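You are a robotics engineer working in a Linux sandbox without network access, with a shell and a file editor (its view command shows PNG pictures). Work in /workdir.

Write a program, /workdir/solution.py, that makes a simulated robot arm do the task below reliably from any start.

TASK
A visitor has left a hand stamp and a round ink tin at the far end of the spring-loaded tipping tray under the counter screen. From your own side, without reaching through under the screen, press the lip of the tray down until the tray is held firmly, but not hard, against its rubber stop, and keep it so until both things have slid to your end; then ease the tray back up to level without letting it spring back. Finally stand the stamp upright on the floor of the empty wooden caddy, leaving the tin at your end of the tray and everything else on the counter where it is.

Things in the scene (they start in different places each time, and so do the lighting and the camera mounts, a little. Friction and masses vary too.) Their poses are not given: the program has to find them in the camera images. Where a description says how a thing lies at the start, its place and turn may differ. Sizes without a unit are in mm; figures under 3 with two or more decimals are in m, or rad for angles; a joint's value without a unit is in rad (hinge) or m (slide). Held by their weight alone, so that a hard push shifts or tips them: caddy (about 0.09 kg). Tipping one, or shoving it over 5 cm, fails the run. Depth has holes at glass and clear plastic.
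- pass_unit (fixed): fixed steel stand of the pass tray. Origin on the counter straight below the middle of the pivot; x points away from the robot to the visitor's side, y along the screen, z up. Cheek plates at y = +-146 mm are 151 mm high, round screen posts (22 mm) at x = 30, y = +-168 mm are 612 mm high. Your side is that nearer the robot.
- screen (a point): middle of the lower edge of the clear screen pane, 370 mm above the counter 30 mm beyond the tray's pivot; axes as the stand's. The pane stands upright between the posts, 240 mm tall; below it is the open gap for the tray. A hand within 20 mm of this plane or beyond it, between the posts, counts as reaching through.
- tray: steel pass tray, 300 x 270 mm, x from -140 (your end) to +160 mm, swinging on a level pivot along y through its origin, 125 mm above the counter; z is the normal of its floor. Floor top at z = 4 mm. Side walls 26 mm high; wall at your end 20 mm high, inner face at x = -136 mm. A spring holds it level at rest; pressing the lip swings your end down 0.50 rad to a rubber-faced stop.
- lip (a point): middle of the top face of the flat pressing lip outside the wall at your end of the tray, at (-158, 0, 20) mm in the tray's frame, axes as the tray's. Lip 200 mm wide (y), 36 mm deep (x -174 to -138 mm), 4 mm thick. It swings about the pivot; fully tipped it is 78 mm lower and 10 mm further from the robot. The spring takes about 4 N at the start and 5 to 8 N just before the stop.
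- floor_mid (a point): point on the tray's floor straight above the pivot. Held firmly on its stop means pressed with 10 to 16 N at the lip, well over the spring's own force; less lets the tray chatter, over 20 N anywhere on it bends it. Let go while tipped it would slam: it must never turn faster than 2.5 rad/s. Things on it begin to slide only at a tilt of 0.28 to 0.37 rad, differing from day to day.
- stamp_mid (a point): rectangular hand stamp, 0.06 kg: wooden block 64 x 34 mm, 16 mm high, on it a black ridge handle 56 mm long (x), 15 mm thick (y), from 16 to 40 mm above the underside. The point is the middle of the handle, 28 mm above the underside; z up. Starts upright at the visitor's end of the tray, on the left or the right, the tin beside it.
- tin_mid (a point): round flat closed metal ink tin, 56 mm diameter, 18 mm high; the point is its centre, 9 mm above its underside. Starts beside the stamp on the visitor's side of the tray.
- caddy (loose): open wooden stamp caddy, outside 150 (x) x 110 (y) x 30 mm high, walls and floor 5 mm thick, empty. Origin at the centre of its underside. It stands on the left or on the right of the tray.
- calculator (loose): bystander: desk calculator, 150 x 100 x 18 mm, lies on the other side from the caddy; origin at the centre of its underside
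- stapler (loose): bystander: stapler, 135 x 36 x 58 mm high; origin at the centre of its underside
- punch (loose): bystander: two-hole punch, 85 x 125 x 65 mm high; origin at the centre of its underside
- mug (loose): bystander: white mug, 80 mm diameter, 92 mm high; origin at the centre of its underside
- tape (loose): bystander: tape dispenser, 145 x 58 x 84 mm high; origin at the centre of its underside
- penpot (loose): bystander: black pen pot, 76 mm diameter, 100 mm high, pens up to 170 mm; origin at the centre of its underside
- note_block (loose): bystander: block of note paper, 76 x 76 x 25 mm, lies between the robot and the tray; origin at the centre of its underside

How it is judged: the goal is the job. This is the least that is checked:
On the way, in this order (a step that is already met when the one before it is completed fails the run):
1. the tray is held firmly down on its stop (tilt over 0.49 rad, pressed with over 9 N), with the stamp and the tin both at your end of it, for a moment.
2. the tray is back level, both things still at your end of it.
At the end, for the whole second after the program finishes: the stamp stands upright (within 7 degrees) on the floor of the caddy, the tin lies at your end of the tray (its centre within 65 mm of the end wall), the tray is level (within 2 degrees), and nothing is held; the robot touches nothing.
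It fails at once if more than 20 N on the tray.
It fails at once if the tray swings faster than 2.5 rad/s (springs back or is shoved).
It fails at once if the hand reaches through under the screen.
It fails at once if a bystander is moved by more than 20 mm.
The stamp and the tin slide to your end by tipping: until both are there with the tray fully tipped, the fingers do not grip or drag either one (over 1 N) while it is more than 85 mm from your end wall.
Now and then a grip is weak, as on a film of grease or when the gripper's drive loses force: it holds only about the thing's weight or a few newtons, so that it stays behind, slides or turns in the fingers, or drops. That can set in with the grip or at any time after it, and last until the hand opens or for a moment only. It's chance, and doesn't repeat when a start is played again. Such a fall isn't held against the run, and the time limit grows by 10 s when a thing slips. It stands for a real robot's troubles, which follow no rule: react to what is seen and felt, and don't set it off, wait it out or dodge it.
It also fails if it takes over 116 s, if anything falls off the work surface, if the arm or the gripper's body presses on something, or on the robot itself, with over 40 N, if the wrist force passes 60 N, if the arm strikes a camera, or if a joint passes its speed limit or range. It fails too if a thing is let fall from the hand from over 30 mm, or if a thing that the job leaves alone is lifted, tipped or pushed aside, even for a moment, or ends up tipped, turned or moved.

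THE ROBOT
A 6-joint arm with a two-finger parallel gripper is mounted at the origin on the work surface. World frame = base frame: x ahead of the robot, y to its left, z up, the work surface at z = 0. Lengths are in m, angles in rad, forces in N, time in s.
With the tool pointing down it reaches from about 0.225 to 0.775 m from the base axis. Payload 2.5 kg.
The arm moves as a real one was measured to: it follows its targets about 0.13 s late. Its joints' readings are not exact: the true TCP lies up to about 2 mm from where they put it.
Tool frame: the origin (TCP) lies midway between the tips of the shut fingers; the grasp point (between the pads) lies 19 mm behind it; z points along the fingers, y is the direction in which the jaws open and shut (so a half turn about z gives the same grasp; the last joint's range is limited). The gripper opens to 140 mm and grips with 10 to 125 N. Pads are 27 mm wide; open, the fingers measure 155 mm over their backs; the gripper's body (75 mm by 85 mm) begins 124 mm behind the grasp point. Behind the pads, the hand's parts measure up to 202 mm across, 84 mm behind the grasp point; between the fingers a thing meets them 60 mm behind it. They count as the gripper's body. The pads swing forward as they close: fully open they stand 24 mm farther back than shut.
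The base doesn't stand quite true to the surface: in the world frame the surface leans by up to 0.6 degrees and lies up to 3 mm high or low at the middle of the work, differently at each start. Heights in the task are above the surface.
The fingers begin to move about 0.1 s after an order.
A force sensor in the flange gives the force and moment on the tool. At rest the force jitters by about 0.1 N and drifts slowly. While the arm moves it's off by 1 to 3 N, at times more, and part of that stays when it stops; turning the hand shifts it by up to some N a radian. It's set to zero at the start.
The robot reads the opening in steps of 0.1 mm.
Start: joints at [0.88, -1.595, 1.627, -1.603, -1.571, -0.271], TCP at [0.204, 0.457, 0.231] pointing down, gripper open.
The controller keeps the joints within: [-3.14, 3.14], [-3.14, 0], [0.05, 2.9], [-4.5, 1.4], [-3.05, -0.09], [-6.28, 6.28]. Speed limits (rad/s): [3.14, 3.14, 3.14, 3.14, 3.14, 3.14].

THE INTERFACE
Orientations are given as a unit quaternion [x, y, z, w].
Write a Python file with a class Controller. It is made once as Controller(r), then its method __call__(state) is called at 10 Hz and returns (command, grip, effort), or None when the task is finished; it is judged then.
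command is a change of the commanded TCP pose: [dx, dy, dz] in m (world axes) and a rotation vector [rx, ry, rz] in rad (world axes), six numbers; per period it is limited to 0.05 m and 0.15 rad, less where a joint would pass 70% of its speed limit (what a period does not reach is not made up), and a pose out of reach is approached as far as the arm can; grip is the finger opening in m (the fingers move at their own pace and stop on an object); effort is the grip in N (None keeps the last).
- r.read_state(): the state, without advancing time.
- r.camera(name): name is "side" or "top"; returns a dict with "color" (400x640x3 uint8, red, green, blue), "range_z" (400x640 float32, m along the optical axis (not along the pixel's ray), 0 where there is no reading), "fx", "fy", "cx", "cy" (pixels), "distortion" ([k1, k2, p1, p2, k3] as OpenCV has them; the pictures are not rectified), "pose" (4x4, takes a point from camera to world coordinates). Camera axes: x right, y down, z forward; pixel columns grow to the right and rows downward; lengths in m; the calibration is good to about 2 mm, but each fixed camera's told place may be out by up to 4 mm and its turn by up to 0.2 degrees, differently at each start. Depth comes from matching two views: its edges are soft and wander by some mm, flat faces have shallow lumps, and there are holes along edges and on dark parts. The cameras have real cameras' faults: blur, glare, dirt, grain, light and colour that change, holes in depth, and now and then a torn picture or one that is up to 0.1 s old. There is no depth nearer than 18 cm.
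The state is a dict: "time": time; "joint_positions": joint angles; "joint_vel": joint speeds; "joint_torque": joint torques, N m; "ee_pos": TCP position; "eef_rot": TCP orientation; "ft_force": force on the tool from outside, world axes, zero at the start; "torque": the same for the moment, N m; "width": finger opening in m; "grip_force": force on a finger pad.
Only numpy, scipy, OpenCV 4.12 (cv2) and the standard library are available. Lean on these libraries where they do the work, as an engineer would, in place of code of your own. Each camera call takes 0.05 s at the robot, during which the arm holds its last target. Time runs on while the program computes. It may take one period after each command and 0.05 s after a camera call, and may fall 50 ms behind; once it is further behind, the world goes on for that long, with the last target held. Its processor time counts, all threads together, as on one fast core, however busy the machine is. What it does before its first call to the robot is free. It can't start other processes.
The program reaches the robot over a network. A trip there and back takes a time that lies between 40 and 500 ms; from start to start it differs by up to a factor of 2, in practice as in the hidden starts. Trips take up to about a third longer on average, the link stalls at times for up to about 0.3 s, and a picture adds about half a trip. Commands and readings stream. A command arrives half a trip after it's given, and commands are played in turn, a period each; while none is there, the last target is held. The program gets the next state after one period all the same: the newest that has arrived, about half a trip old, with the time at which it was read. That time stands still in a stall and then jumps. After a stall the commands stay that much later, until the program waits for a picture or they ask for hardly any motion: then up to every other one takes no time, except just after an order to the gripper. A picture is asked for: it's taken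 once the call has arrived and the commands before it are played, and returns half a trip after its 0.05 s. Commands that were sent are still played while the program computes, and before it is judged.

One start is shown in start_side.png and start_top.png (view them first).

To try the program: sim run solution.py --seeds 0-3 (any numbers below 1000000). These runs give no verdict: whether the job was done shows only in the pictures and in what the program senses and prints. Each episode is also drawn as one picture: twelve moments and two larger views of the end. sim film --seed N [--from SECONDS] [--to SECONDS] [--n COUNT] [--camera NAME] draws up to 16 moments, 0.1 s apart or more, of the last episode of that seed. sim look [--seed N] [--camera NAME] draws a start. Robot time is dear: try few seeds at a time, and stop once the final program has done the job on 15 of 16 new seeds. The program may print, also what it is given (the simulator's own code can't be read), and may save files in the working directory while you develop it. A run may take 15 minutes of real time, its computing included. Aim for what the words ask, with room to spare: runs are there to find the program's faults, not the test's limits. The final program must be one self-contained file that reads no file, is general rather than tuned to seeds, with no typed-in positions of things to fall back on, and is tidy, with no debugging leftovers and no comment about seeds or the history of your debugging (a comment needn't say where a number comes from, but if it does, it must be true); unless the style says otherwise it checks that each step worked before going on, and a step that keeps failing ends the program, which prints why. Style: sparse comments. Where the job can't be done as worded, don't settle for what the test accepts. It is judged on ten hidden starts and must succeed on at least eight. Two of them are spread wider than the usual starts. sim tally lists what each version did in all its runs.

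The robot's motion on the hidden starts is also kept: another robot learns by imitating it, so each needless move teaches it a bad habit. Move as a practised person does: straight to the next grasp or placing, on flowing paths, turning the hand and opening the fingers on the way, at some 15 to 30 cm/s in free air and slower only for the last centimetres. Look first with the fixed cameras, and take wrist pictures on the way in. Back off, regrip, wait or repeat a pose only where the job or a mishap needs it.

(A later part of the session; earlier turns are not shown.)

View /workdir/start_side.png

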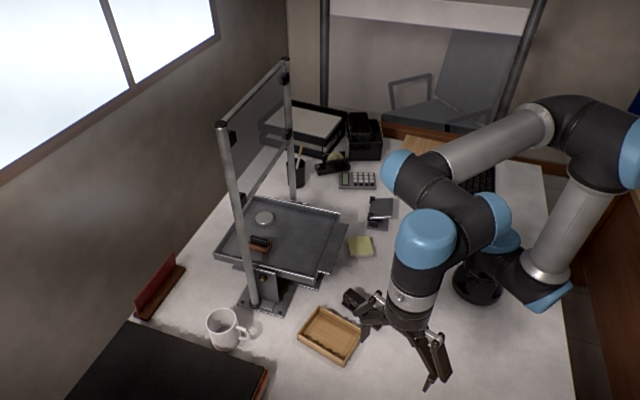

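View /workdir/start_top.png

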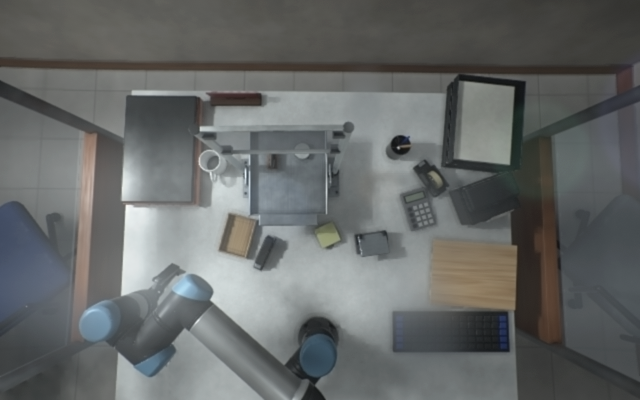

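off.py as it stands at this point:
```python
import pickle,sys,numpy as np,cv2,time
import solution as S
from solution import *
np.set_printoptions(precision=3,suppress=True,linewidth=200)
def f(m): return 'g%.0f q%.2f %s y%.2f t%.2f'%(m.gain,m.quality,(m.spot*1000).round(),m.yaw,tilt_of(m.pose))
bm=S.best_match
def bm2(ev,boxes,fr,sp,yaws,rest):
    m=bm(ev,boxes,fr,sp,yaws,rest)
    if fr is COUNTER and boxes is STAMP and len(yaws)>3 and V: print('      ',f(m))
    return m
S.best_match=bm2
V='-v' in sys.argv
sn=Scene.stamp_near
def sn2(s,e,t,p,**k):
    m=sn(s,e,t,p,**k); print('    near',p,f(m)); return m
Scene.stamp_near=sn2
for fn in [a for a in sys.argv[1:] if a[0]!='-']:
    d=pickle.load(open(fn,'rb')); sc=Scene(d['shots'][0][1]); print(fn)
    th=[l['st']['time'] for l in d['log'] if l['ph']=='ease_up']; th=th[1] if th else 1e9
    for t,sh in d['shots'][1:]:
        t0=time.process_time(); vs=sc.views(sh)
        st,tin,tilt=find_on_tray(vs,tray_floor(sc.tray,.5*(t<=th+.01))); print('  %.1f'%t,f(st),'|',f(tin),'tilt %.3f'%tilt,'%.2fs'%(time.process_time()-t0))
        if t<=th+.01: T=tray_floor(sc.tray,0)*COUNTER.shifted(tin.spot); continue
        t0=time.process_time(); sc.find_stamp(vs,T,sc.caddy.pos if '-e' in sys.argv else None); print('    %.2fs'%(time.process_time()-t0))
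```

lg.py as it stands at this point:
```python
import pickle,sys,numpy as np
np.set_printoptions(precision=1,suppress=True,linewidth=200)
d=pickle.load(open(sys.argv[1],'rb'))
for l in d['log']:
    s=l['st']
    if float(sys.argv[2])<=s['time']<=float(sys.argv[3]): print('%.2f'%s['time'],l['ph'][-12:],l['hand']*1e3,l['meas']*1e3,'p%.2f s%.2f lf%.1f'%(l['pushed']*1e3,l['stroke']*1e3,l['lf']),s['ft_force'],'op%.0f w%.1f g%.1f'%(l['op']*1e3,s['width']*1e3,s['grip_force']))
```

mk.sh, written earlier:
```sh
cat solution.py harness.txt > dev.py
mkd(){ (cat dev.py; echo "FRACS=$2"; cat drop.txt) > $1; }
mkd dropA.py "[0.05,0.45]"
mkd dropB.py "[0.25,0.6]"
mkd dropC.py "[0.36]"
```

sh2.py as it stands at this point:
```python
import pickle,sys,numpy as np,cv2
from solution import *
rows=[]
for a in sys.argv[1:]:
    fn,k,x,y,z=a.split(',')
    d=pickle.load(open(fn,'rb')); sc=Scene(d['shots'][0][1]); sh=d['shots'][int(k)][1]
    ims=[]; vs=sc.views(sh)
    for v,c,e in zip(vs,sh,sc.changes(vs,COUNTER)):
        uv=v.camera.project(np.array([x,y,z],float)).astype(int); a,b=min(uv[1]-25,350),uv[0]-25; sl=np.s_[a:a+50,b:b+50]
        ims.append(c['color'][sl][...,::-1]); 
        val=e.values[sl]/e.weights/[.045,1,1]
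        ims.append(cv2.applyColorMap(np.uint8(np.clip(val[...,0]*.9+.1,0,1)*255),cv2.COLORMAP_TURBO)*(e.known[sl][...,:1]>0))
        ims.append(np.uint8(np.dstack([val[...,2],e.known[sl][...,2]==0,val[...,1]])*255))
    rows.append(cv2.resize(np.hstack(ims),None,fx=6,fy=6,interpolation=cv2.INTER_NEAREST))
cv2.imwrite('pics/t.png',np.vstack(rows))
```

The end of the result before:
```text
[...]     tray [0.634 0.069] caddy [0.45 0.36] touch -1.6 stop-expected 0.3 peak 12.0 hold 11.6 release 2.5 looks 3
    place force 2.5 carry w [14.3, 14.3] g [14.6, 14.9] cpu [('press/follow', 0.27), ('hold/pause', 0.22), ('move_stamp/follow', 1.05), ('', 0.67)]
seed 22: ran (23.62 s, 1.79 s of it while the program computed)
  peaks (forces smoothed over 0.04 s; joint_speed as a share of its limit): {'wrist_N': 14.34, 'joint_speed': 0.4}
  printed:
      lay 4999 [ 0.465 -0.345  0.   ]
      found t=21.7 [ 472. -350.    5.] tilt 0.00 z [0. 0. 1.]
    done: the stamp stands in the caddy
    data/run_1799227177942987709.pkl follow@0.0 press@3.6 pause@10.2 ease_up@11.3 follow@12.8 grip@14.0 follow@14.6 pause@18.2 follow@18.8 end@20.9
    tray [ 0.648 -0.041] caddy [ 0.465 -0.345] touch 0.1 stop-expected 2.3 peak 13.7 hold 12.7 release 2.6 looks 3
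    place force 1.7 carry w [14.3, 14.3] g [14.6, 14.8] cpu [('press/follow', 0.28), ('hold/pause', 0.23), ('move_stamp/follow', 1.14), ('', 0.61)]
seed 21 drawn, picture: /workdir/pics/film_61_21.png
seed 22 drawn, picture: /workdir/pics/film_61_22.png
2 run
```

```bash
cd /workdir; sed -i 's/sc.changes(vs,COUNTER)/sc.changes(vs,COUNTER,.1)/' sh2.py; python3 sh2.py data/run_1799227143075591380.pkl,2,.446,-.18,0 data/run_1799227140372695356.pkl,2,.312,.062,0 data/run_1799227179798338936.pkl,2,.465,.374,0 data/run_1799227177942987709.pkl,2,.472,-.35,0;  python3 off.py -v data/run*
```

View /workdir/pics/t.png

```text
data/run_1799227140372695356.pkl
  9.7 g1699 q1.13 [-100.  -58.    0.] y0.00 t0.50 | g469 q0.85 [-108.   56.    0.] y0.00 t0.50 tilt -0.000 0.21s
  19.4 g232 q0.14 [-130.   63.    0.] y-0.10 t0.00 | g863 q1.22 [-108.   57.    0.] y0.00 t0.00 tilt -0.005 0.18s
       g917 q0.99 [312.  63.   0.] y0.52 t0.00
       g769 q0.85 [309.  63.   0.] y0.00 t1.57
       g824 q0.96 [312.  57.   0.] y0.52 t1.95
       g446 q0.36 [309.  81.   0.] y0.00 t1.65
       g774 q0.71 [306.  66.   0.] y0.52 t3.14
    near [0.324 0.075 0.028] g921 q1.01 [312.  62.   0.] y0.52 t0.00
    0.47s
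  27.2 g71 q0.10 [-124.   55.    0.] y-0.16 t0.00 | g353 q1.06 [-111.   54.    0.] y0.00 t0.00 tilt 0.000 0.18s
       g1805 q0.84 [425. 402.   5.] y0.00 t0.00
       g1318 q0.57 [428. 396.   5.] y0.52 t1.57
       g1574 q0.71 [425. 396.   5.] y0.00 t1.95
       g338 q0.08 [425. 411.   5.] y3.67 t1.65
       g1285 q0.36 [425. 405.   5.] y0.00 t3.14
    near [0.431 0.405 0.039] g1828 q0.85 [427. 401.   5.] y0.10 t0.00
    0.49s
data/run_1799227143075591380.pkl
  11.5 g2101 q1.04 [-100.   48.    0.] y0.00 t0.50 | g503 q1.24 [-105.  -55.    0.] y0.00 t0.50 tilt 0.003 0.20s
  21.5 g15 q0.01 [-136.  -48.    0.] y-0.16 t0.00 | g702 q1.06 [-108.  -56.    0.] y0.00 t0.00 tilt -0.000 0.17s
       g2074 q1.19 [ 448. -180.    0.] y0.52 t0.00
       g1822 q0.97 [ 448. -183.    0.] y0.52 t1.57
       g1853 q1.07 [ 451. -183.    0.] y0.52 t1.95
       g1040 q0.31 [ 448. -171.    0.] y3.67 t1.65
       g1878 q0.67 [ 448. -174.    0.] y0.52 t3.14
    near [ 0.442 -0.18   0.024] g2088 q1.18 [ 446. -180.    0.] y0.63 t0.00
    0.42s
  29.1 g-49 q-0.04 [-136.  -51.    0.] y0.00 t0.00 | g686 q1.04 [-108.  -56.    0.] y0.00 t0.00 tilt 0.002 0.18s
       g671 q0.66 [ 425. -294.    5.] y0.00 t0.00
       g656 q0.69 [ 425. -303.    5.] y0.00 t1.57
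       g698 q0.80 [ 425. -303.    5.] y0.00 t1.95
       g-41 q-0.04 [ 401. -309.    5.] y1.05 t1.65
       g406 q0.26 [ 425. -294.    5.] y0.00 t3.14
    near [ 0.434 -0.294  0.028] g689 q0.70 [ 426. -294.    5.] y0.16 t0.00
    0.42s
data/run_1799227177942987709.pkl
  10.9 g2220 q1.08 [-101.   60.    0.] y0.26 t0.50 | g315 q1.33 [-107.  -53.    0.] y0.00 t0.50 tilt -0.000 0.21s
  21.7 g23 q0.01 [-127.  -39.    0.] y-0.37 t0.00 | g779 q1.20 [-107.  -54.    0.] y0.00 t0.00 tilt 0.004 0.18s
       g1057 q1.03 [ 473. -350.    5.] y2.09 t0.00
       g1020 q0.78 [ 467. -350.    5.] y5.24 t1.57
       g1138 q0.87 [ 467. -350.    5.] y5.24 t1.95
       g132 q0.05 [ 470. -341.    5.] y5.24 t1.65
       g761 q0.37 [ 473. -347.    5.] y2.09 t3.14
    near [ 0.467 -0.347  0.042] g1078 q1.02 [ 472. -350.    5.] y2.20 t0.00
    0.45s
data/run_1799227179798338936.pkl
  11.7 g1655 q1.10 [-102.  -57.    0.] y0.00 t0.50 | g433 q0.93 [-106.   57.    0.] y0.00 t0.50 tilt 0.006 0.20s
  23.4 g-24 q-0.02 [-136.   56.    0.] y0.26 t0.00 | g783 q1.02 [-109.   58.    0.] y0.00 t0.00 tilt 0.003 0.17s
       g2514 q1.01 [465. 373.   5.] y1.57 t0.00
       g2178 q0.75 [462. 373.   5.] y4.71 t1.57
       g2378 q0.88 [462. 373.   5.] y4.71 t1.95
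       g1128 q0.20 [462. 376.   5.] y5.24 t1.65
       g1819 q0.38 [462. 376.   5.] y1.57 t3.14
    near [0.462 0.379 0.045] g2532 q1.04 [465. 374.   5.] y1.68 t0.00
    0.47s
```

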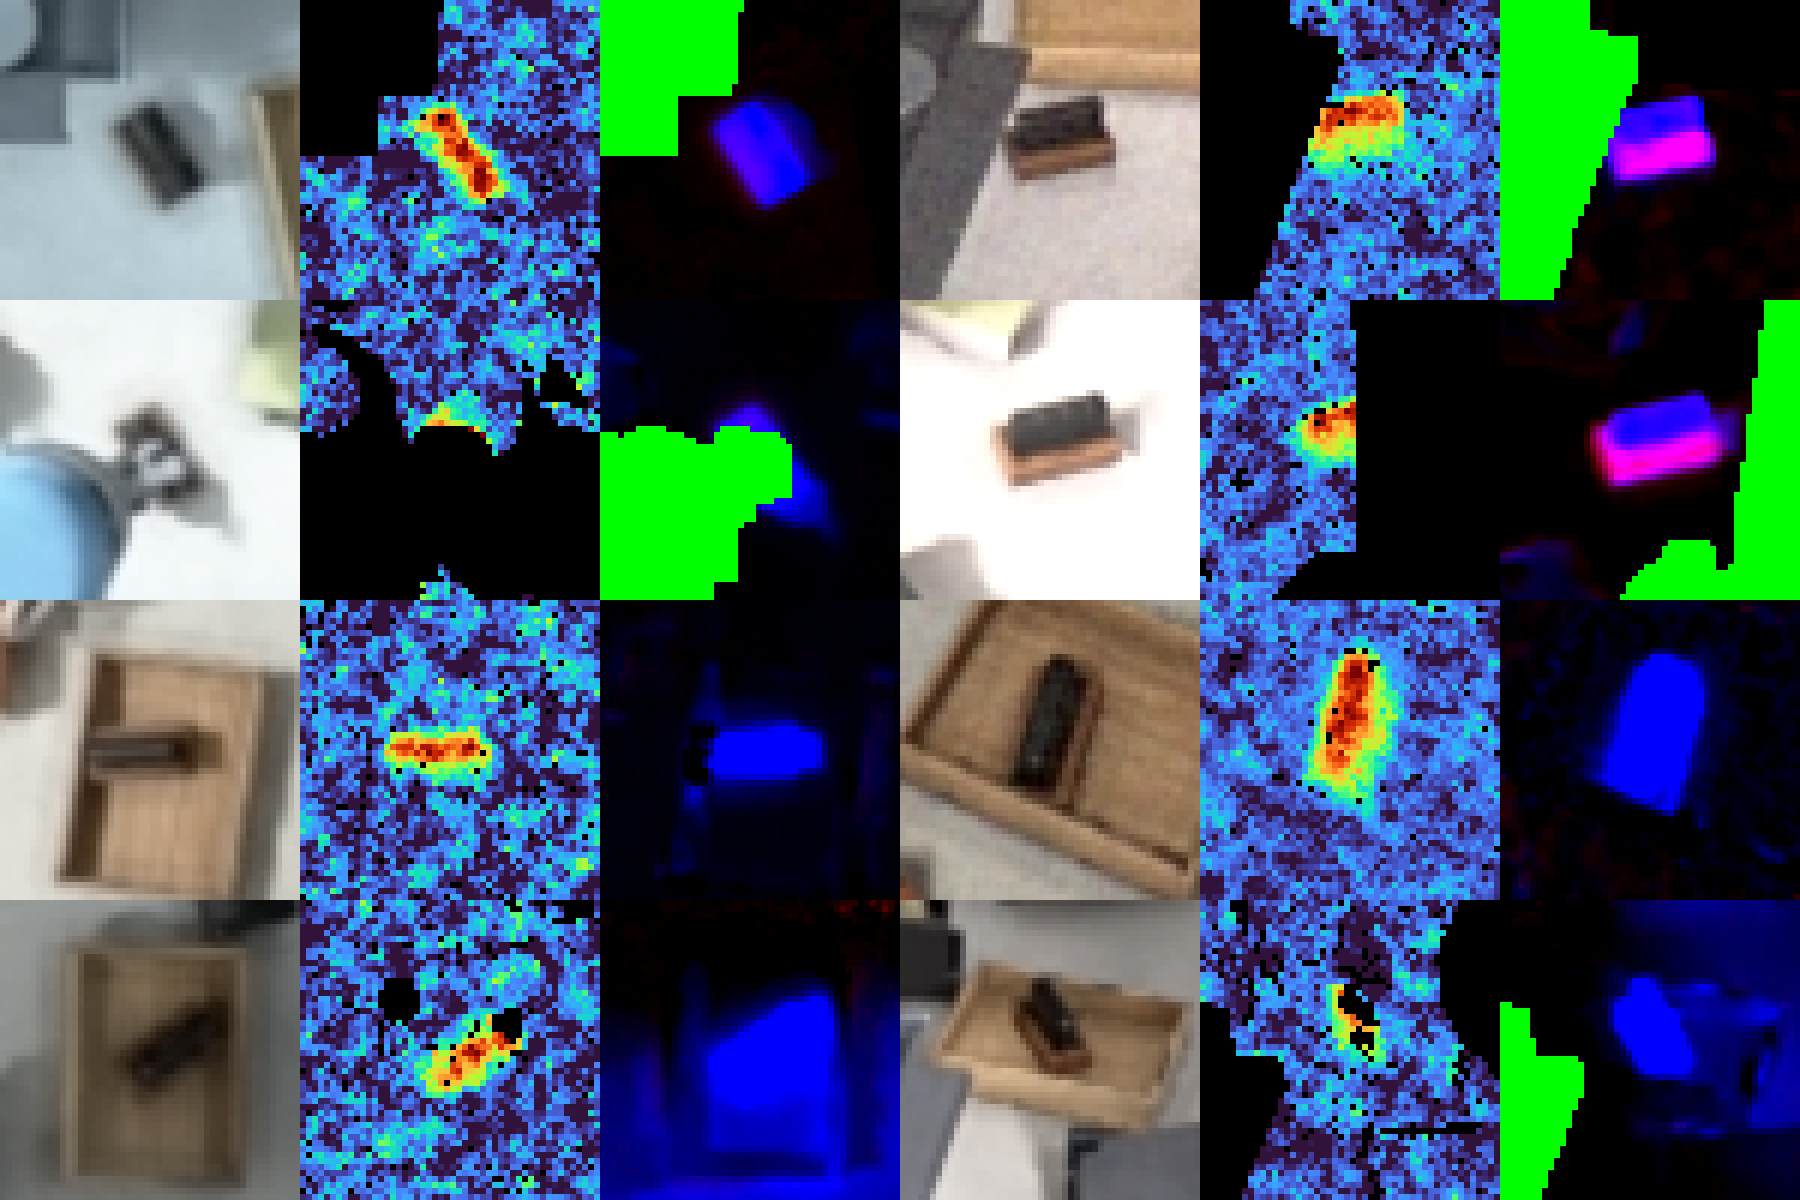

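```bash
cd /workdir; cat > lay.txt <<'E'

_H=Controller
class Controller(_H):
    laid=False
    def move_stamp(s,stamp):
        if s.laid: return (yield from super().move_stamp(stamp))
        s.laid=True; sc=s.scene; rng=np.random.default_rng(int(abs(sc.tray.pos[1])*1e2))
        grasp,op,w=sc.choose_grasp(stamp,s.hand); s.opening=op; load=grasp.inv()*stamp
        for k in range(400):
            p=np.array([rng.uniform(.3,.5),np.sign(sc.caddy.pos[1])*rng.uniform(.0,.35),0])
            st=Pose(p,about('z',rng.uniform(-1.2,1.2))); sg=rng.choice([-1,1]); j=st.axis(0)*sg
            z=Rot.from_rotvec(-.85*j).apply(-UP); y=j*np.copysign(1,j@[1,0,0])
            g2=Pose(st.apply(UP*.016)+z*.005,Rot.from_matrix(np.c_[np.cross(y,z),y,z])); l2=g2.inv()*st
            end=resting(STAMP,about('z',rng.uniform(-.5,.5))*Rot.from_rotvec(1.75*j)*st.rot).shifted(sc.caddy.apply(UP*.007) if INCADDY else p+UP*.002)*l2.inv()
            if np.linalg.norm(sc.obstacles-p,axis=1).min()>.06 and not sc.over_tray(p,.05) and min(sc.clearance(g2,.09),sc.clearance(end,.085,l2),sc.clearance(st*load.inv(),.04))>.008: break
        else: raise Failure('no lay spot')
        print('  lay',k,p.round(3),(end*l2).axis(2).round(1))
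        yield from s.follow(sc.route(s.hand,grasp,op,rise=.03)); yield from s.grip(op)
        yield from s.follow(sc.route(grasp,(st*load.inv()).shifted(UP*.001),.015,load)); s.opening=.09; yield from s.pause(.4)
        yield from s.follow(sc.route(s.hand,g2,.09)); yield from s.grip(.09)
        yield from s.follow(sc.route(g2,end,.064,l2)); s.opening=.085; yield from s.pause(.5)
        yield from s.withdraw(True)
E
sh mk.sh; mv data/run* old; sim run lay0.py --seeds 23-25;  sim run lay1.py --seeds 26-27
```

```text
seed 23: ran (15.52 s, 0.57 s of it while the program computed)
  peaks (forces smoothed over 0.04 s; joint_speed as a share of its limit): {'wrist_N': 14.44, 'joint_speed': 0.23}
  printed:
    stopped: no lay spot
    data/run_1799227232405854774.pkl follow@0.0 press@3.8 pause@10.9 ease_up@12.4 end@13.8
    tray [ 0.606 -0.071] caddy [ 0.395 -0.335] touch -4.0 stop-expected 1.8 peak 12.7 hold 11.8 release 1.8 looks 2
seed 24: ran (37.21 s, 1.44 s of it while the program computed)
  peaks (forces smoothed over 0.04 s; joint_speed as a share of its limit): {'wrist_N': 40.4, 'joint_speed': 0.47}
  printed:
      lay 186 [ 0.348 -0.193  0.   ] [ 0.4 -0.9 -0.2]
      found t=26.8 [497. -96. 129.] tilt 0.00 z [ 0. -0.  1.]
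      found t=35.3 [ 416. -310.    5.] tilt 0.00 z [0. 0. 1.]
    done: the stamp stands in the caddy
    data/run_1799227256833086205.pkl follow@0.0 press@3.8 pause@10.5 ease_up@12.0 follow@13.4 grip@14.7 follow@15.5 pause@17.5 follow@17.9 grip@20.2 follow@21.1 pause@23.4 follow@23.9 follow@25.8 grip@29.6 follow@30.4 move_stamp@32.6 pause@33.0 follow@33.1 end@34.2
    tray [ 0.6   -0.053] caddy [ 0.415 -0.315] touch -0.2 stop-expected 1.0 peak 13.1 hold 12.5 release 2.7 looks 4
    place force 7.3 carry w [12.8, 14.9] g [0.0, 15.0] cpu [('press/follow', 0.3), ('hold/pause', 0.25), ('move_stamp/follow', 0.13), ('move_stamp/move_stamp/follow', 0.66), ('', 0.57)]
seed 25: ran (16.48 s, 0.57 s of it while the program computed)
  peaks (forces smoothed over 0.04 s; joint_speed as a share of its limit): {'wrist_N': 15.05, 'joint_speed': 0.23}
  printed:
    stopped: no lay spot
    data/run_1799227233952591720.pkl follow@0.0 press@3.8 pause@11.8 ease_up@13.4 end@14.8
    tray [ 0.596 -0.03 ] caddy [ 0.465 -0.33 ] touch -0.8 stop-expected 2.2 peak 12.4 hold 12.2 release 2.0 looks 2
seed 23 drawn, picture: /workdir/pics/film_64_23.png
seed 24 drawn, picture: /workdir/pics/film_64_24.png
seed 25 drawn, picture: /workdir/pics/film_64_25.png
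3 run
seed 26: ran (12.59 s, 0.49 s of it while the program computed)
  peaks (forces smoothed over 0.04 s; joint_speed as a share of its limit): {'wrist_N': 16.18, 'joint_speed': 0.23}
  printed:
    stopped: no lay spot
    data/run_1799227276246421431.pkl follow@0.0 press@3.2 pause@8.5 ease_up@9.7 end@11.1
    tray [0.58  0.051] caddy [0.36  0.325] touch 2.7 stop-expected 0.2 peak 14.2 hold 14.0 release 2.9 looks 2
seed 27: ran (14.46 s, 0.52 s of it while the program computed)
  peaks (forces smoothed over 0.04 s; joint_speed as a share of its limit): {'wrist_N': 14.46, 'joint_speed': 0.24}
  printed:
    stopped: no lay spot
    data/run_1799227278737177752.pkl follow@0.0 press@3.4 pause@9.9 ease_up@11.4 end@12.8
    tray [ 0.591 -0.01 ] caddy [0.45 0.35] touch -1.8 stop-expected 0.7 peak 13.2 hold 12.7 release 2.1 looks 2
seed 26 drawn, picture: /workdir/pics/film_66_26.png
seed 27 drawn, picture: /workdir/pics/film_66_27.png
2 run
```

```bash
cd /workdir; python3 lg.py data/run_1799227256833086205.pkl 14.7 24.5| sed 's/  */ /g' | awk 'NR%2==0' | cut -d' ' -f1-9,13-;  python3 lg.py data/run_1799227233952591720.pkl 10 14.8| sed 's/  */ /g';python3 lg.py data/run_1799227276246421431.pkl 7 10| sed 's/  */ /g'
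```

```text
14.80 e_stamp/grip [497.8 -97.3 150.7] [496.5 -96.2 176.2] p-5.38 1.2 1.3 -0.2] op13 w50.1 g0.0
15.04 e_stamp/grip [497.8 -97.3 150.7] [497.7 -97.3 156. ] [ 0.6 2.2 -0.5] op13 w50.1 g0.0
15.22 e_stamp/grip [497.8 -97.3 150.7] [497.7 -97.3 151.1] p-5.38 1.6 1.8 -0.1] op13 w44.1 g0.0
15.38 e_stamp/grip [497.8 -97.3 150.7] [497.8 -97.3 150.8] p-5.38 1.6 1.8] op13 w14.3 g15.0
15.64 stamp/follow [497.8 -97.3 166.7] [497.8 -97.3 150.8] p-5.38 1.3 0.5] op13 w14.9 g2.5
15.83 stamp/follow [ 490.5 -102. 187.4] [497.8 -97.3 150.7] [1.4 1.4 0.3] op13 w14.9 g1.1
16.00 stamp/follow [ 453.1 -125.9 197.5] [497.7 -97.3 151.5] [ 1.1 0.9 -0.3] op13 w14.9 g1.1
16.23 stamp/follow [ 409.4 -153.9 197.3] [497.5 -97.5 169. lf0.2 [0.5 1.6 0.2] op13 w14.9 g0.7
16.40 stamp/follow [ 377.5 -174.3 177.3] [ 489. -103.2 lf1.2 [2.4 2.1 0.5] op13 w12.8 g0.0
16.64 stamp/follow [ 357.2 -187.3 133.4] [ 444.8 -131.9 lf0.2 [0.6 2.3 0.2] op13 w12.8 g0.0
16.82 stamp/follow [ 349.8 -192.1 85.5] [ 407.2 -156. lf0.3 [1. 0.5 0.2] op13 w12.8 g0.0
17.01 stamp/follow [ 348.4 -193. 50.6] [ 378.7 -174.4 lf1.2 [ 0.8 -0.6 1.2] op13 w12.8 g0.0
17.23 stamp/follow [ 348.4 -193. 29.7] [ 357.7 -187.9 lf-0.1 [-0.5 1.7 -0.2] op13 w12.8 g0.0
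17.43 stamp/follow [ 348.4 -193. 22.7] [ 350.1 -192.4 lf-1.5 [-0. 0.7 -1.6] op13 w12.8 g0.0
17.58 _stamp/pause [ 348.4 -193. 22.7] [ 348.7 -193. lf-1.5 [ 0.6 1.4 -1.5] op90 w12.8 g0.0
17.84 _stamp/pause [ 348.4 -193. 22.7] [ 348.3 -192.9 lf-0.4 [1. 1.9 0. ] op90 w12.8 g0.0
18.04 stamp/follow [ 348.4 -193. 38. ] [ 348.3 s85.65 lf-0.1 [0.4 1.5 0. ] op90 w22.6 g0.0
18.23 stamp/follow [ 348.4 -193.1 56.4] [ 348.4 -193. lf-0.1 [0.7 1.6 0.2] op90 w70.6 g0.0
18.43 stamp/follow [ 348.4 -193.4 63.4] [ 348.3 -193. lf-0.5 [ 0.6 1.7 -0.4] op90 w90.0 g0.0
18.63 stamp/follow [ 348.4 -194. 68.8] [ 348.3 -193.1 lf-0.3 [ 0.2 1.2 -0.3] op90 w90.0 g0.0
18.78 stamp/follow [ 348.5 -195.8 68.2] [ 348.2 -193.4 lf0.4 [0.7 1.7 0.7] op90 w90.0 g0.0
19.02 stamp/follow [ 348.6 -196.2 63.4] [ 348.1 -193.4 lf-0.3 [-0.3 1.1 -0.5] op90 w90.0 g0.0
19.22 stamp/follow [ 348.6 -196.5 58.4] [ 348.2 -194.2 lf-0.3 [1.2 1.5 0.1] op90 w90.0 g0.0
19.44 stamp/follow [ 348.6 -196.6 52.9] [ 348.5 -195.9 lf0.2 [0.6 2. 0.4] op90 w90.0 g0.0
19.62 stamp/follow [ 348.6 -196.7 45.6] [ 348.6 -196.4 lf-0.3 [0.9 1.3 0. ] op90 w90.0 g0.0
19.84 stamp/follow [ 348.6 -196.8 27.7] [ 348.9 -196.7 lf0.2 [-1.5 0.5 -0.5] op90 w90.0 g0.0
20.01 stamp/follow [ 348.6 -196.8 14.4] [ 349.2 -197.6 s67.97 lf2.2 [-0.2 -7.7 2.5] op90 w90.0 g0.0
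20.24 e_stamp/grip [ 348.6 -196.8 12.7] [ 349.6 -197.3 lf3.8 [-3.4 0.5 2.5] op13 w90.0 g0.0
20.44 e_stamp/grip [ 348.6 -196.8 12.7] [ 348.6 -196.7 lf-0.3 [-1.1 0.9 -1.2] op13 w90.0 g0.0
20.62 e_stamp/grip [ 348.6 -196.8 12.7] [ 348.5 -196.8 s90.35 lf0.1 [-0.9 -0.4 -0.5] op13 w90.0 g0.0
20.82 e_stamp/grip [ 348.6 -196.8 12.7] [ 348.5 -196.8 lf-0.4 [-0. -0.1 -0.5] op13 w59.3 g0.0
21.04 e_stamp/grip [ 348.6 -196.8 12.7] [ 348.6 -196.8 lf-0.3 [-0.1 -0.2 -0.5] op13 w13.0 g0.0
21.12 stamp/follow [ 348.6 -196.8 28.3] [ 348.6 -196.8 lf-0.1 [-0.2 0.1 -0.3] op13 w12.8 g0.0
21.43 stamp/follow [ 348.6 -196.6 44.7] [ 348.6 -196.8 lf-0.0 [-0.1 -0.2 -0.2] op13 w12.8 g0.0
21.61 stamp/follow [ 348.5 -196.2 50.4] [ 348.5 -196.8 lf-0.2 [-0.4 0.3 -0.5] op13 w12.8 g0.0
21.84 stamp/follow [ 348.4 -195.5 54.9] [ 348.7 -196.7 lf-0.7 [-0.7 1.7 -1.3] op13 w12.8 g0.0
21.98 stamp/follow [ 348.2 -194.3 58.7] [ 349.1 -196.9 lf0.5 [-0.1 0.6 0.4] op13 w12.8 g0.0
22.23 stamp/follow [ 347.8 -191.2 60.6] [ 348.9 -196.9 lf0.7 [-0.4 -0.2 0.6] op13 w12.8 g0.0
22.38 stamp/follow [ 347.5 -188.8 57.4] [ 348.6 -196.2 lf0.7 [-0.9 -0.1 0.3] op13 w12.8 g0.0
22.64 stamp/follow [ 347.4 -187.8 53. ] [ 348.1 s64.35 lf0.0 [-0.3 -0.1 -0.1] op13 w12.8 g0.0
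22.82 stamp/follow [ 347.3 -187.2 47.2] [ 347.7 -191.2 lf-0.4 [-0.7 -0.4 -0.7] op13 w12.8 g0.0
23.04 stamp/follow [ 347.3 -187. 31. ] [ 347.4 s65.30 lf0.6 [ 0.4 -0. 0.8] op13 w12.8 g0.0
23.24 stamp/follow [ 347.3 -187. 17.4] [ 347.3 -187.7 lf0.1 [ 0.2 -1.6 0.2] op13 w12.8 g0.0
23.44 _stamp/pause [ 347.3 -187. 15.6] [ 347.3 -187.3 lf-1.7 [ 0.7 -3.4 -1.4] op85 w12.8 g0.0
23.63 _stamp/pause [ 347.3 -187. 15.6] [ 347.2 -187.2 lf-0.7 [ 0.4 -2.8 -0.6] op85 w12.8 g0.0
23.81 _stamp/pause [ 347.3 -187. 15.6] [ 347.2 -186.9 lf-0.9 [ 0.3 -1.4 -0.9] op85 w12.8 g0.0
24.04 hdraw/follow [ 347.3 -187. 30.3] [ 347.2 -187. lf-0.9 [ 0.6 -1.6 -0.7] op85 w45.6 g0.0
24.19 hdraw/follow [ 347.3 -187. 73.9] [ 347.2 -187. lf-0.6 [ 0.5 -1.4 -0.5] op85 w82.7 g0.0
24.43 hdraw/follow [ 347.3 -187. 124.3] [ 347.2 -186.9 lf-0.4 [-0.1 -1.3 -0.6] op85 w84.9 g0.0
10.07 press [439. -19.9 66.2] [438.7 -19.8 67.3] p79.67 s78.54 lf5.2 [-2.8 2. 5.7] op0 w-0.0 g2.9
10.14 press [439. -19.9 66.1] [438.7 -19.8 67.1] p79.80 s78.68 lf5.3 [-2.6 1.8 5.9] op0 w-0.0 g2.9
10.30 press [439.1 -19.9 65.8] [438.8 -19.8 66.9] p80.02 s78.90 lf5.2 [-2.4 1.9 6. ] op0 w-0.0 g2.9
10.38 press [439.2 -19.9 65.7] [438.8 -19.9 66.8] p80.15 s79.03 lf5.3 [-2.8 1.6 5.8] op0 w-0.0 g2.9
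10.47 press [439.2 -19.9 65.6] [438.9 -19.8 66.7] p80.26 s79.15 lf5.4 [-2.7 1.8 6. ] op0 w-0.0 g2.9
10.60 press [439.3 -19.9 65.5] [438.9 -19.9 66.6] p80.42 s79.29 lf5.2 [-3.2 1.7 5.5] op0 w-0.0 g2.9
10.70 press [439.3 -19.9 65.3] [439. -19.9 66.4] p80.59 s79.47 lf5.3 [-3.2 1.9 5.6] op0 w-0.0 g2.9
10.79 press [439.4 -19.9 65.2] [439.1 -19.9 66.3] p80.74 s79.61 lf5.2 [-2.9 1.6 5.7] op0 w-0.0 g2.9
10.88 press [439.4 -19.9 65. ] [439.1 -19.9 66.1] p80.88 s79.79 lf5.8 [-3.3 1.9 6.1] op0 w-0.0 g2.9
11.01 press [439.5 -19.9 64.8] [439.2 -19.9 65.9] p81.10 s79.97 lf5.1 [-3.4 1.6 5.4] op0 w-0.0 g2.9
11.07 press [439.6 -19.9 64.8] [439.2 -19.9 65.9] p81.18 s80.05 lf5.2 [-3.1 2. 5.6] op0 w-0.0 g2.9
11.19 press [439.6 -19.9 64.6] [439.3 -19.9 65.7] p81.34 s80.22 lf5.3 [-3.2 1.8 5.6] op0 w-0.0 g2.9
11.30 press [439.7 -19.9 64.5] [439.3 -19.9 65.5] p81.48 s80.41 lf6.0 [-3.4 2.1 6.2] op0 w-0.0 g3.2
11.38 press [439.7 -19.9 64.5] [439.4 -19.9 65.4] p81.48 s80.49 lf7.3 [-4. 2. 7.4] op0 w-0.0 g3.8
11.50 press [439.7 -19.9 64.5] [439.4 -19.9 65.3] p81.48 s80.63 lf9.4 [-4.9 2.2 9.3] op0 w-0.0 g4.7
11.58 press [439.6 -19.9 64.7] [439.5 -19.9 65.2] p81.28 s80.75 lf10.8 [-5.6 2.4 10.5] op0 w-0.0 g5.5
11.68 press [439.6 -19.9 64.7] [439.5 -19.9 65.1] p81.29 s80.83 lf11.9 [-5.9 2.8 11.5] op0 w-0.0 g6.0
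11.79 hold/pause [439.6 -19.9 64.7] [439.6 -19.9 65. ] p81.29 s80.92 lf12.2 [-6.9 2.5 13.3] op0 w-0.0 g6.8
13.24 hold/pause [439.6 -19.9 64.7] [439.6 -19.9 65. ] p81.29 s80.92 lf12.4 [-6.4 2.6 12. ] op0 w-0.0 g6.4
13.32 hold/pause [439.6 -19.9 64.7] [439.6 -19.9 65. ] p81.29 s80.93 lf12.4 [-6.2 2.5 12.1] op0 w-0.0 g6.4
13.43 ease_up [438.7 -19.9 67. ] [439.6 -19.9 65.1] p78.79 s80.92 lf12.2 [-6.2 2.4 11.9] op0 w-0.0 g6.4
13.53 ease_up [436.9 -19.8 71.7] [439.6 -19.9 65. ] p73.77 s80.92 lf12.1 [-5.9 2.5 11.9] op0 w-0.0 g6.4
13.64 ease_up [434.5 -19.6 78.9] [439.6 -19.9 65.1] p66.27 s80.92 lf12.2 [-6.5 2.2 11.6] op0 w-0.0 g6.4
13.72 ease_up [432.5 -19.5 86.2] [439.6 -19.9 65. ] p58.77 s80.93 lf12.2 [-6.1 2.4 11.8] op0 w-0.0 g6.4
13.83 ease_up [430.9 -19.4 93.6] [439.5 -19.9 65.1] p51.27 s80.86 lf11.2 [-5.7 2.2 10.9] op0 w-0.0 g5.9
13.94 ease_up [429.6 -19.3 101. ] [438.9 -19.9 66.4] p43.77 s79.45 lf4.4 [-2.5 1.2 5. ] op0 w-0.0 g2.5
14.03 ease_up [428.6 -19.2 108.5] [437.9 -19.8 69.2] p36.27 s76.46 lf3.6 [-2.7 0.8 4. ] op0 w-0.0 g2.5
14.11 ease_up [428. -19.2 116.1] [436.3 -19.7 73.7] p28.77 s71.77 lf3.9 [-2.8 0.7 4.3] op0 w-0.0 g2.5
14.18 ease_up [427.8 -19.2 123.6] [435. -19.6 77.8] p21.27 s67.43 lf3.2 [-3.1 0.7 3.4] op0 w-0.0 g2.4
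14.32 ease_up [427.9 -19.2 131.2] [432.2 -19.5 88.3] p13.77 s56.66 lf4.3 [-2.5 1.6 4.9] op0 w-0.0 g2.2
14.43 ease_up [428.3 -19.2 137.6] [430.5 -19.4 96.3] p7.35 s48.59 lf3.6 [-2.8 1. 4.1] op0 w-0.0 g2.0
14.51 ease_up [428.7 -19.2 142.8] [429.6 -19.3 101.9] p2.22 s42.96 lf3.2 [-2.2 0.4 4. ] op0 w-0.0 g1.9
14.62 ease_up [429.3 -19.3 146.9] [428.6 -19.3 110.6] p-1.89 s34.22 lf2.1 [-1.8 0.8 3. ] op0 w-0.0 g1.8
14.72 ease_up [429.8 -19.3 150.4] [428. -19.2 118.1] p-5.39 s26.73 lf2.0 [-2.3 0.1 2.8] op0 w-0.0 g1.6
7.00 press [424. 38.1 65.5] [423. 38.1 66.1] p80.37 s79.43 lf7.9 [-7.8 -0.3 4.4] op0 w-0.0 g3.8
7.10 press [424.1 38.1 65.4] [423. 38.1 66. ] p80.53 s79.57 lf7.6 [-7.4 -0.4 4.3] op0 w-0.0 g3.8
7.21 press [424.2 38.1 65.2] [423.1 38.1 65.8] p80.72 s79.78 lf7.8 [-7.9 -0.3 4.2] op0 w-0.0 g3.8
7.30 press [424.3 38.1 65. ] [423.2 38.1 65.6] p80.94 s80.00 lf7.9 [-7.8 -0.6 4.4] op0 w-0.0 g3.8
7.40 press [424.3 38.2 64.8] [423.3 38.1 65.4] p81.16 s80.22 lf7.9 [-7.3 -0.8 4.6] op0 w-0.0 g3.8
7.50 press [424.4 38.2 64.6] [423.3 38.1 65.2] p81.33 s80.40 lf8.0 [-7.9 -0.7 4.5] op0 w-0.0 g3.8
7.59 press [424.5 38.2 64.4] [423.4 38.1 65. ] p81.52 s80.57 lf7.7 [-7.5 -0.7 4.3] op0 w-0.0 g3.7
7.71 press [424.6 38.2 64.2] [423.5 38.1 64.8] p81.73 s80.81 lf8.0 [-7.5 -0.3 4.7] op0 w-0.0 g3.7
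7.78 press [424.6 38.2 64.1] [423.5 38.1 64.6] p81.91 s80.98 lf7.9 [-7.9 -0.4 4.3] op0 w-0.0 g3.7
7.90 press [424.7 38.2 63.9] [423.6 38.1 64.4] p82.15 s81.20 lf7.7 [-7.5 -0.3 4.3] op0 w-0.0 g3.7
7.99 press [424.8 38.2 63.7] [423.7 38.1 64.3] p82.36 s81.37 lf7.3 [-7.3 -0.5 3.9] op0 w-0.0 g3.7
8.10 press [424.9 38.2 63.5] [423.8 38.1 64.1] p82.54 s81.59 lf7.6 [-7.4 -0.4 4.3] op0 w-0.0 g3.6
8.18 press [424.9 38.2 63.5] [423.8 38.1 63.9] p82.57 s81.72 lf9.1 [-8.1 -0.5 5.6] op0 w-0.0 g4.4
8.30 press [424.8 38.2 63.7] [423.9 38.1 63.8] p82.36 s81.92 lf11.9 [-9.6 -0.8 8. ] op0 w-0.0 g5.8
8.37 press [424.8 38.2 63.6] [423.9 38.1 63.7] p82.38 s82.03 lf13.2 [-10.3 -0.4 9. ] op0 w-0.0 g6.5
8.49 hold/pause [424.8 38.2 63.6] [424.3 38.1 63.7] p82.38 s82.11 lf14.2 [-11.2 -0.2 11.2] op0 w-0.0 g7.5
9.48 hold/pause [424.8 38.2 63.6] [424.3 38.1 63.7] p82.38 s82.11 lf14.0 [-9.2 -0.5 10.6] op0 w-0.0 g6.9
9.58 hold/pause [424.8 38.2 63.6] [424.3 38.1 63.7] p82.38 s82.11 lf13.9 [-9.1 -0.6 10.4] op0 w-0.0 g6.9
9.68 ease_up [423.9 38.1 66. ] [424.3 38.1 63.7] p79.88 s82.11 lf14.0 [-9.4 -0.4 10.5] op0 w-0.0 g6.9
9.75 ease_up [422.1 38. 70.7] [424.3 38.1 63.7] p74.86 s82.11 lf14.0 [-9.5 -0.8 10.4] op0 w-0.0 g6.9
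9.88 ease_up [419.7 37.8 77.9] [424.3 38.1 63.7] p67.36 s82.12 lf14.2 [-8.9 -0.5 11. ] op0 w-0.0 g6.9
9.96 ease_up [417.6 37.6 85.1] [424.1 38.1 63.9] p59.86 s81.90 lf10.2 [-7.5 -0.6 7.2] op0 w-0.0 g5.1
```

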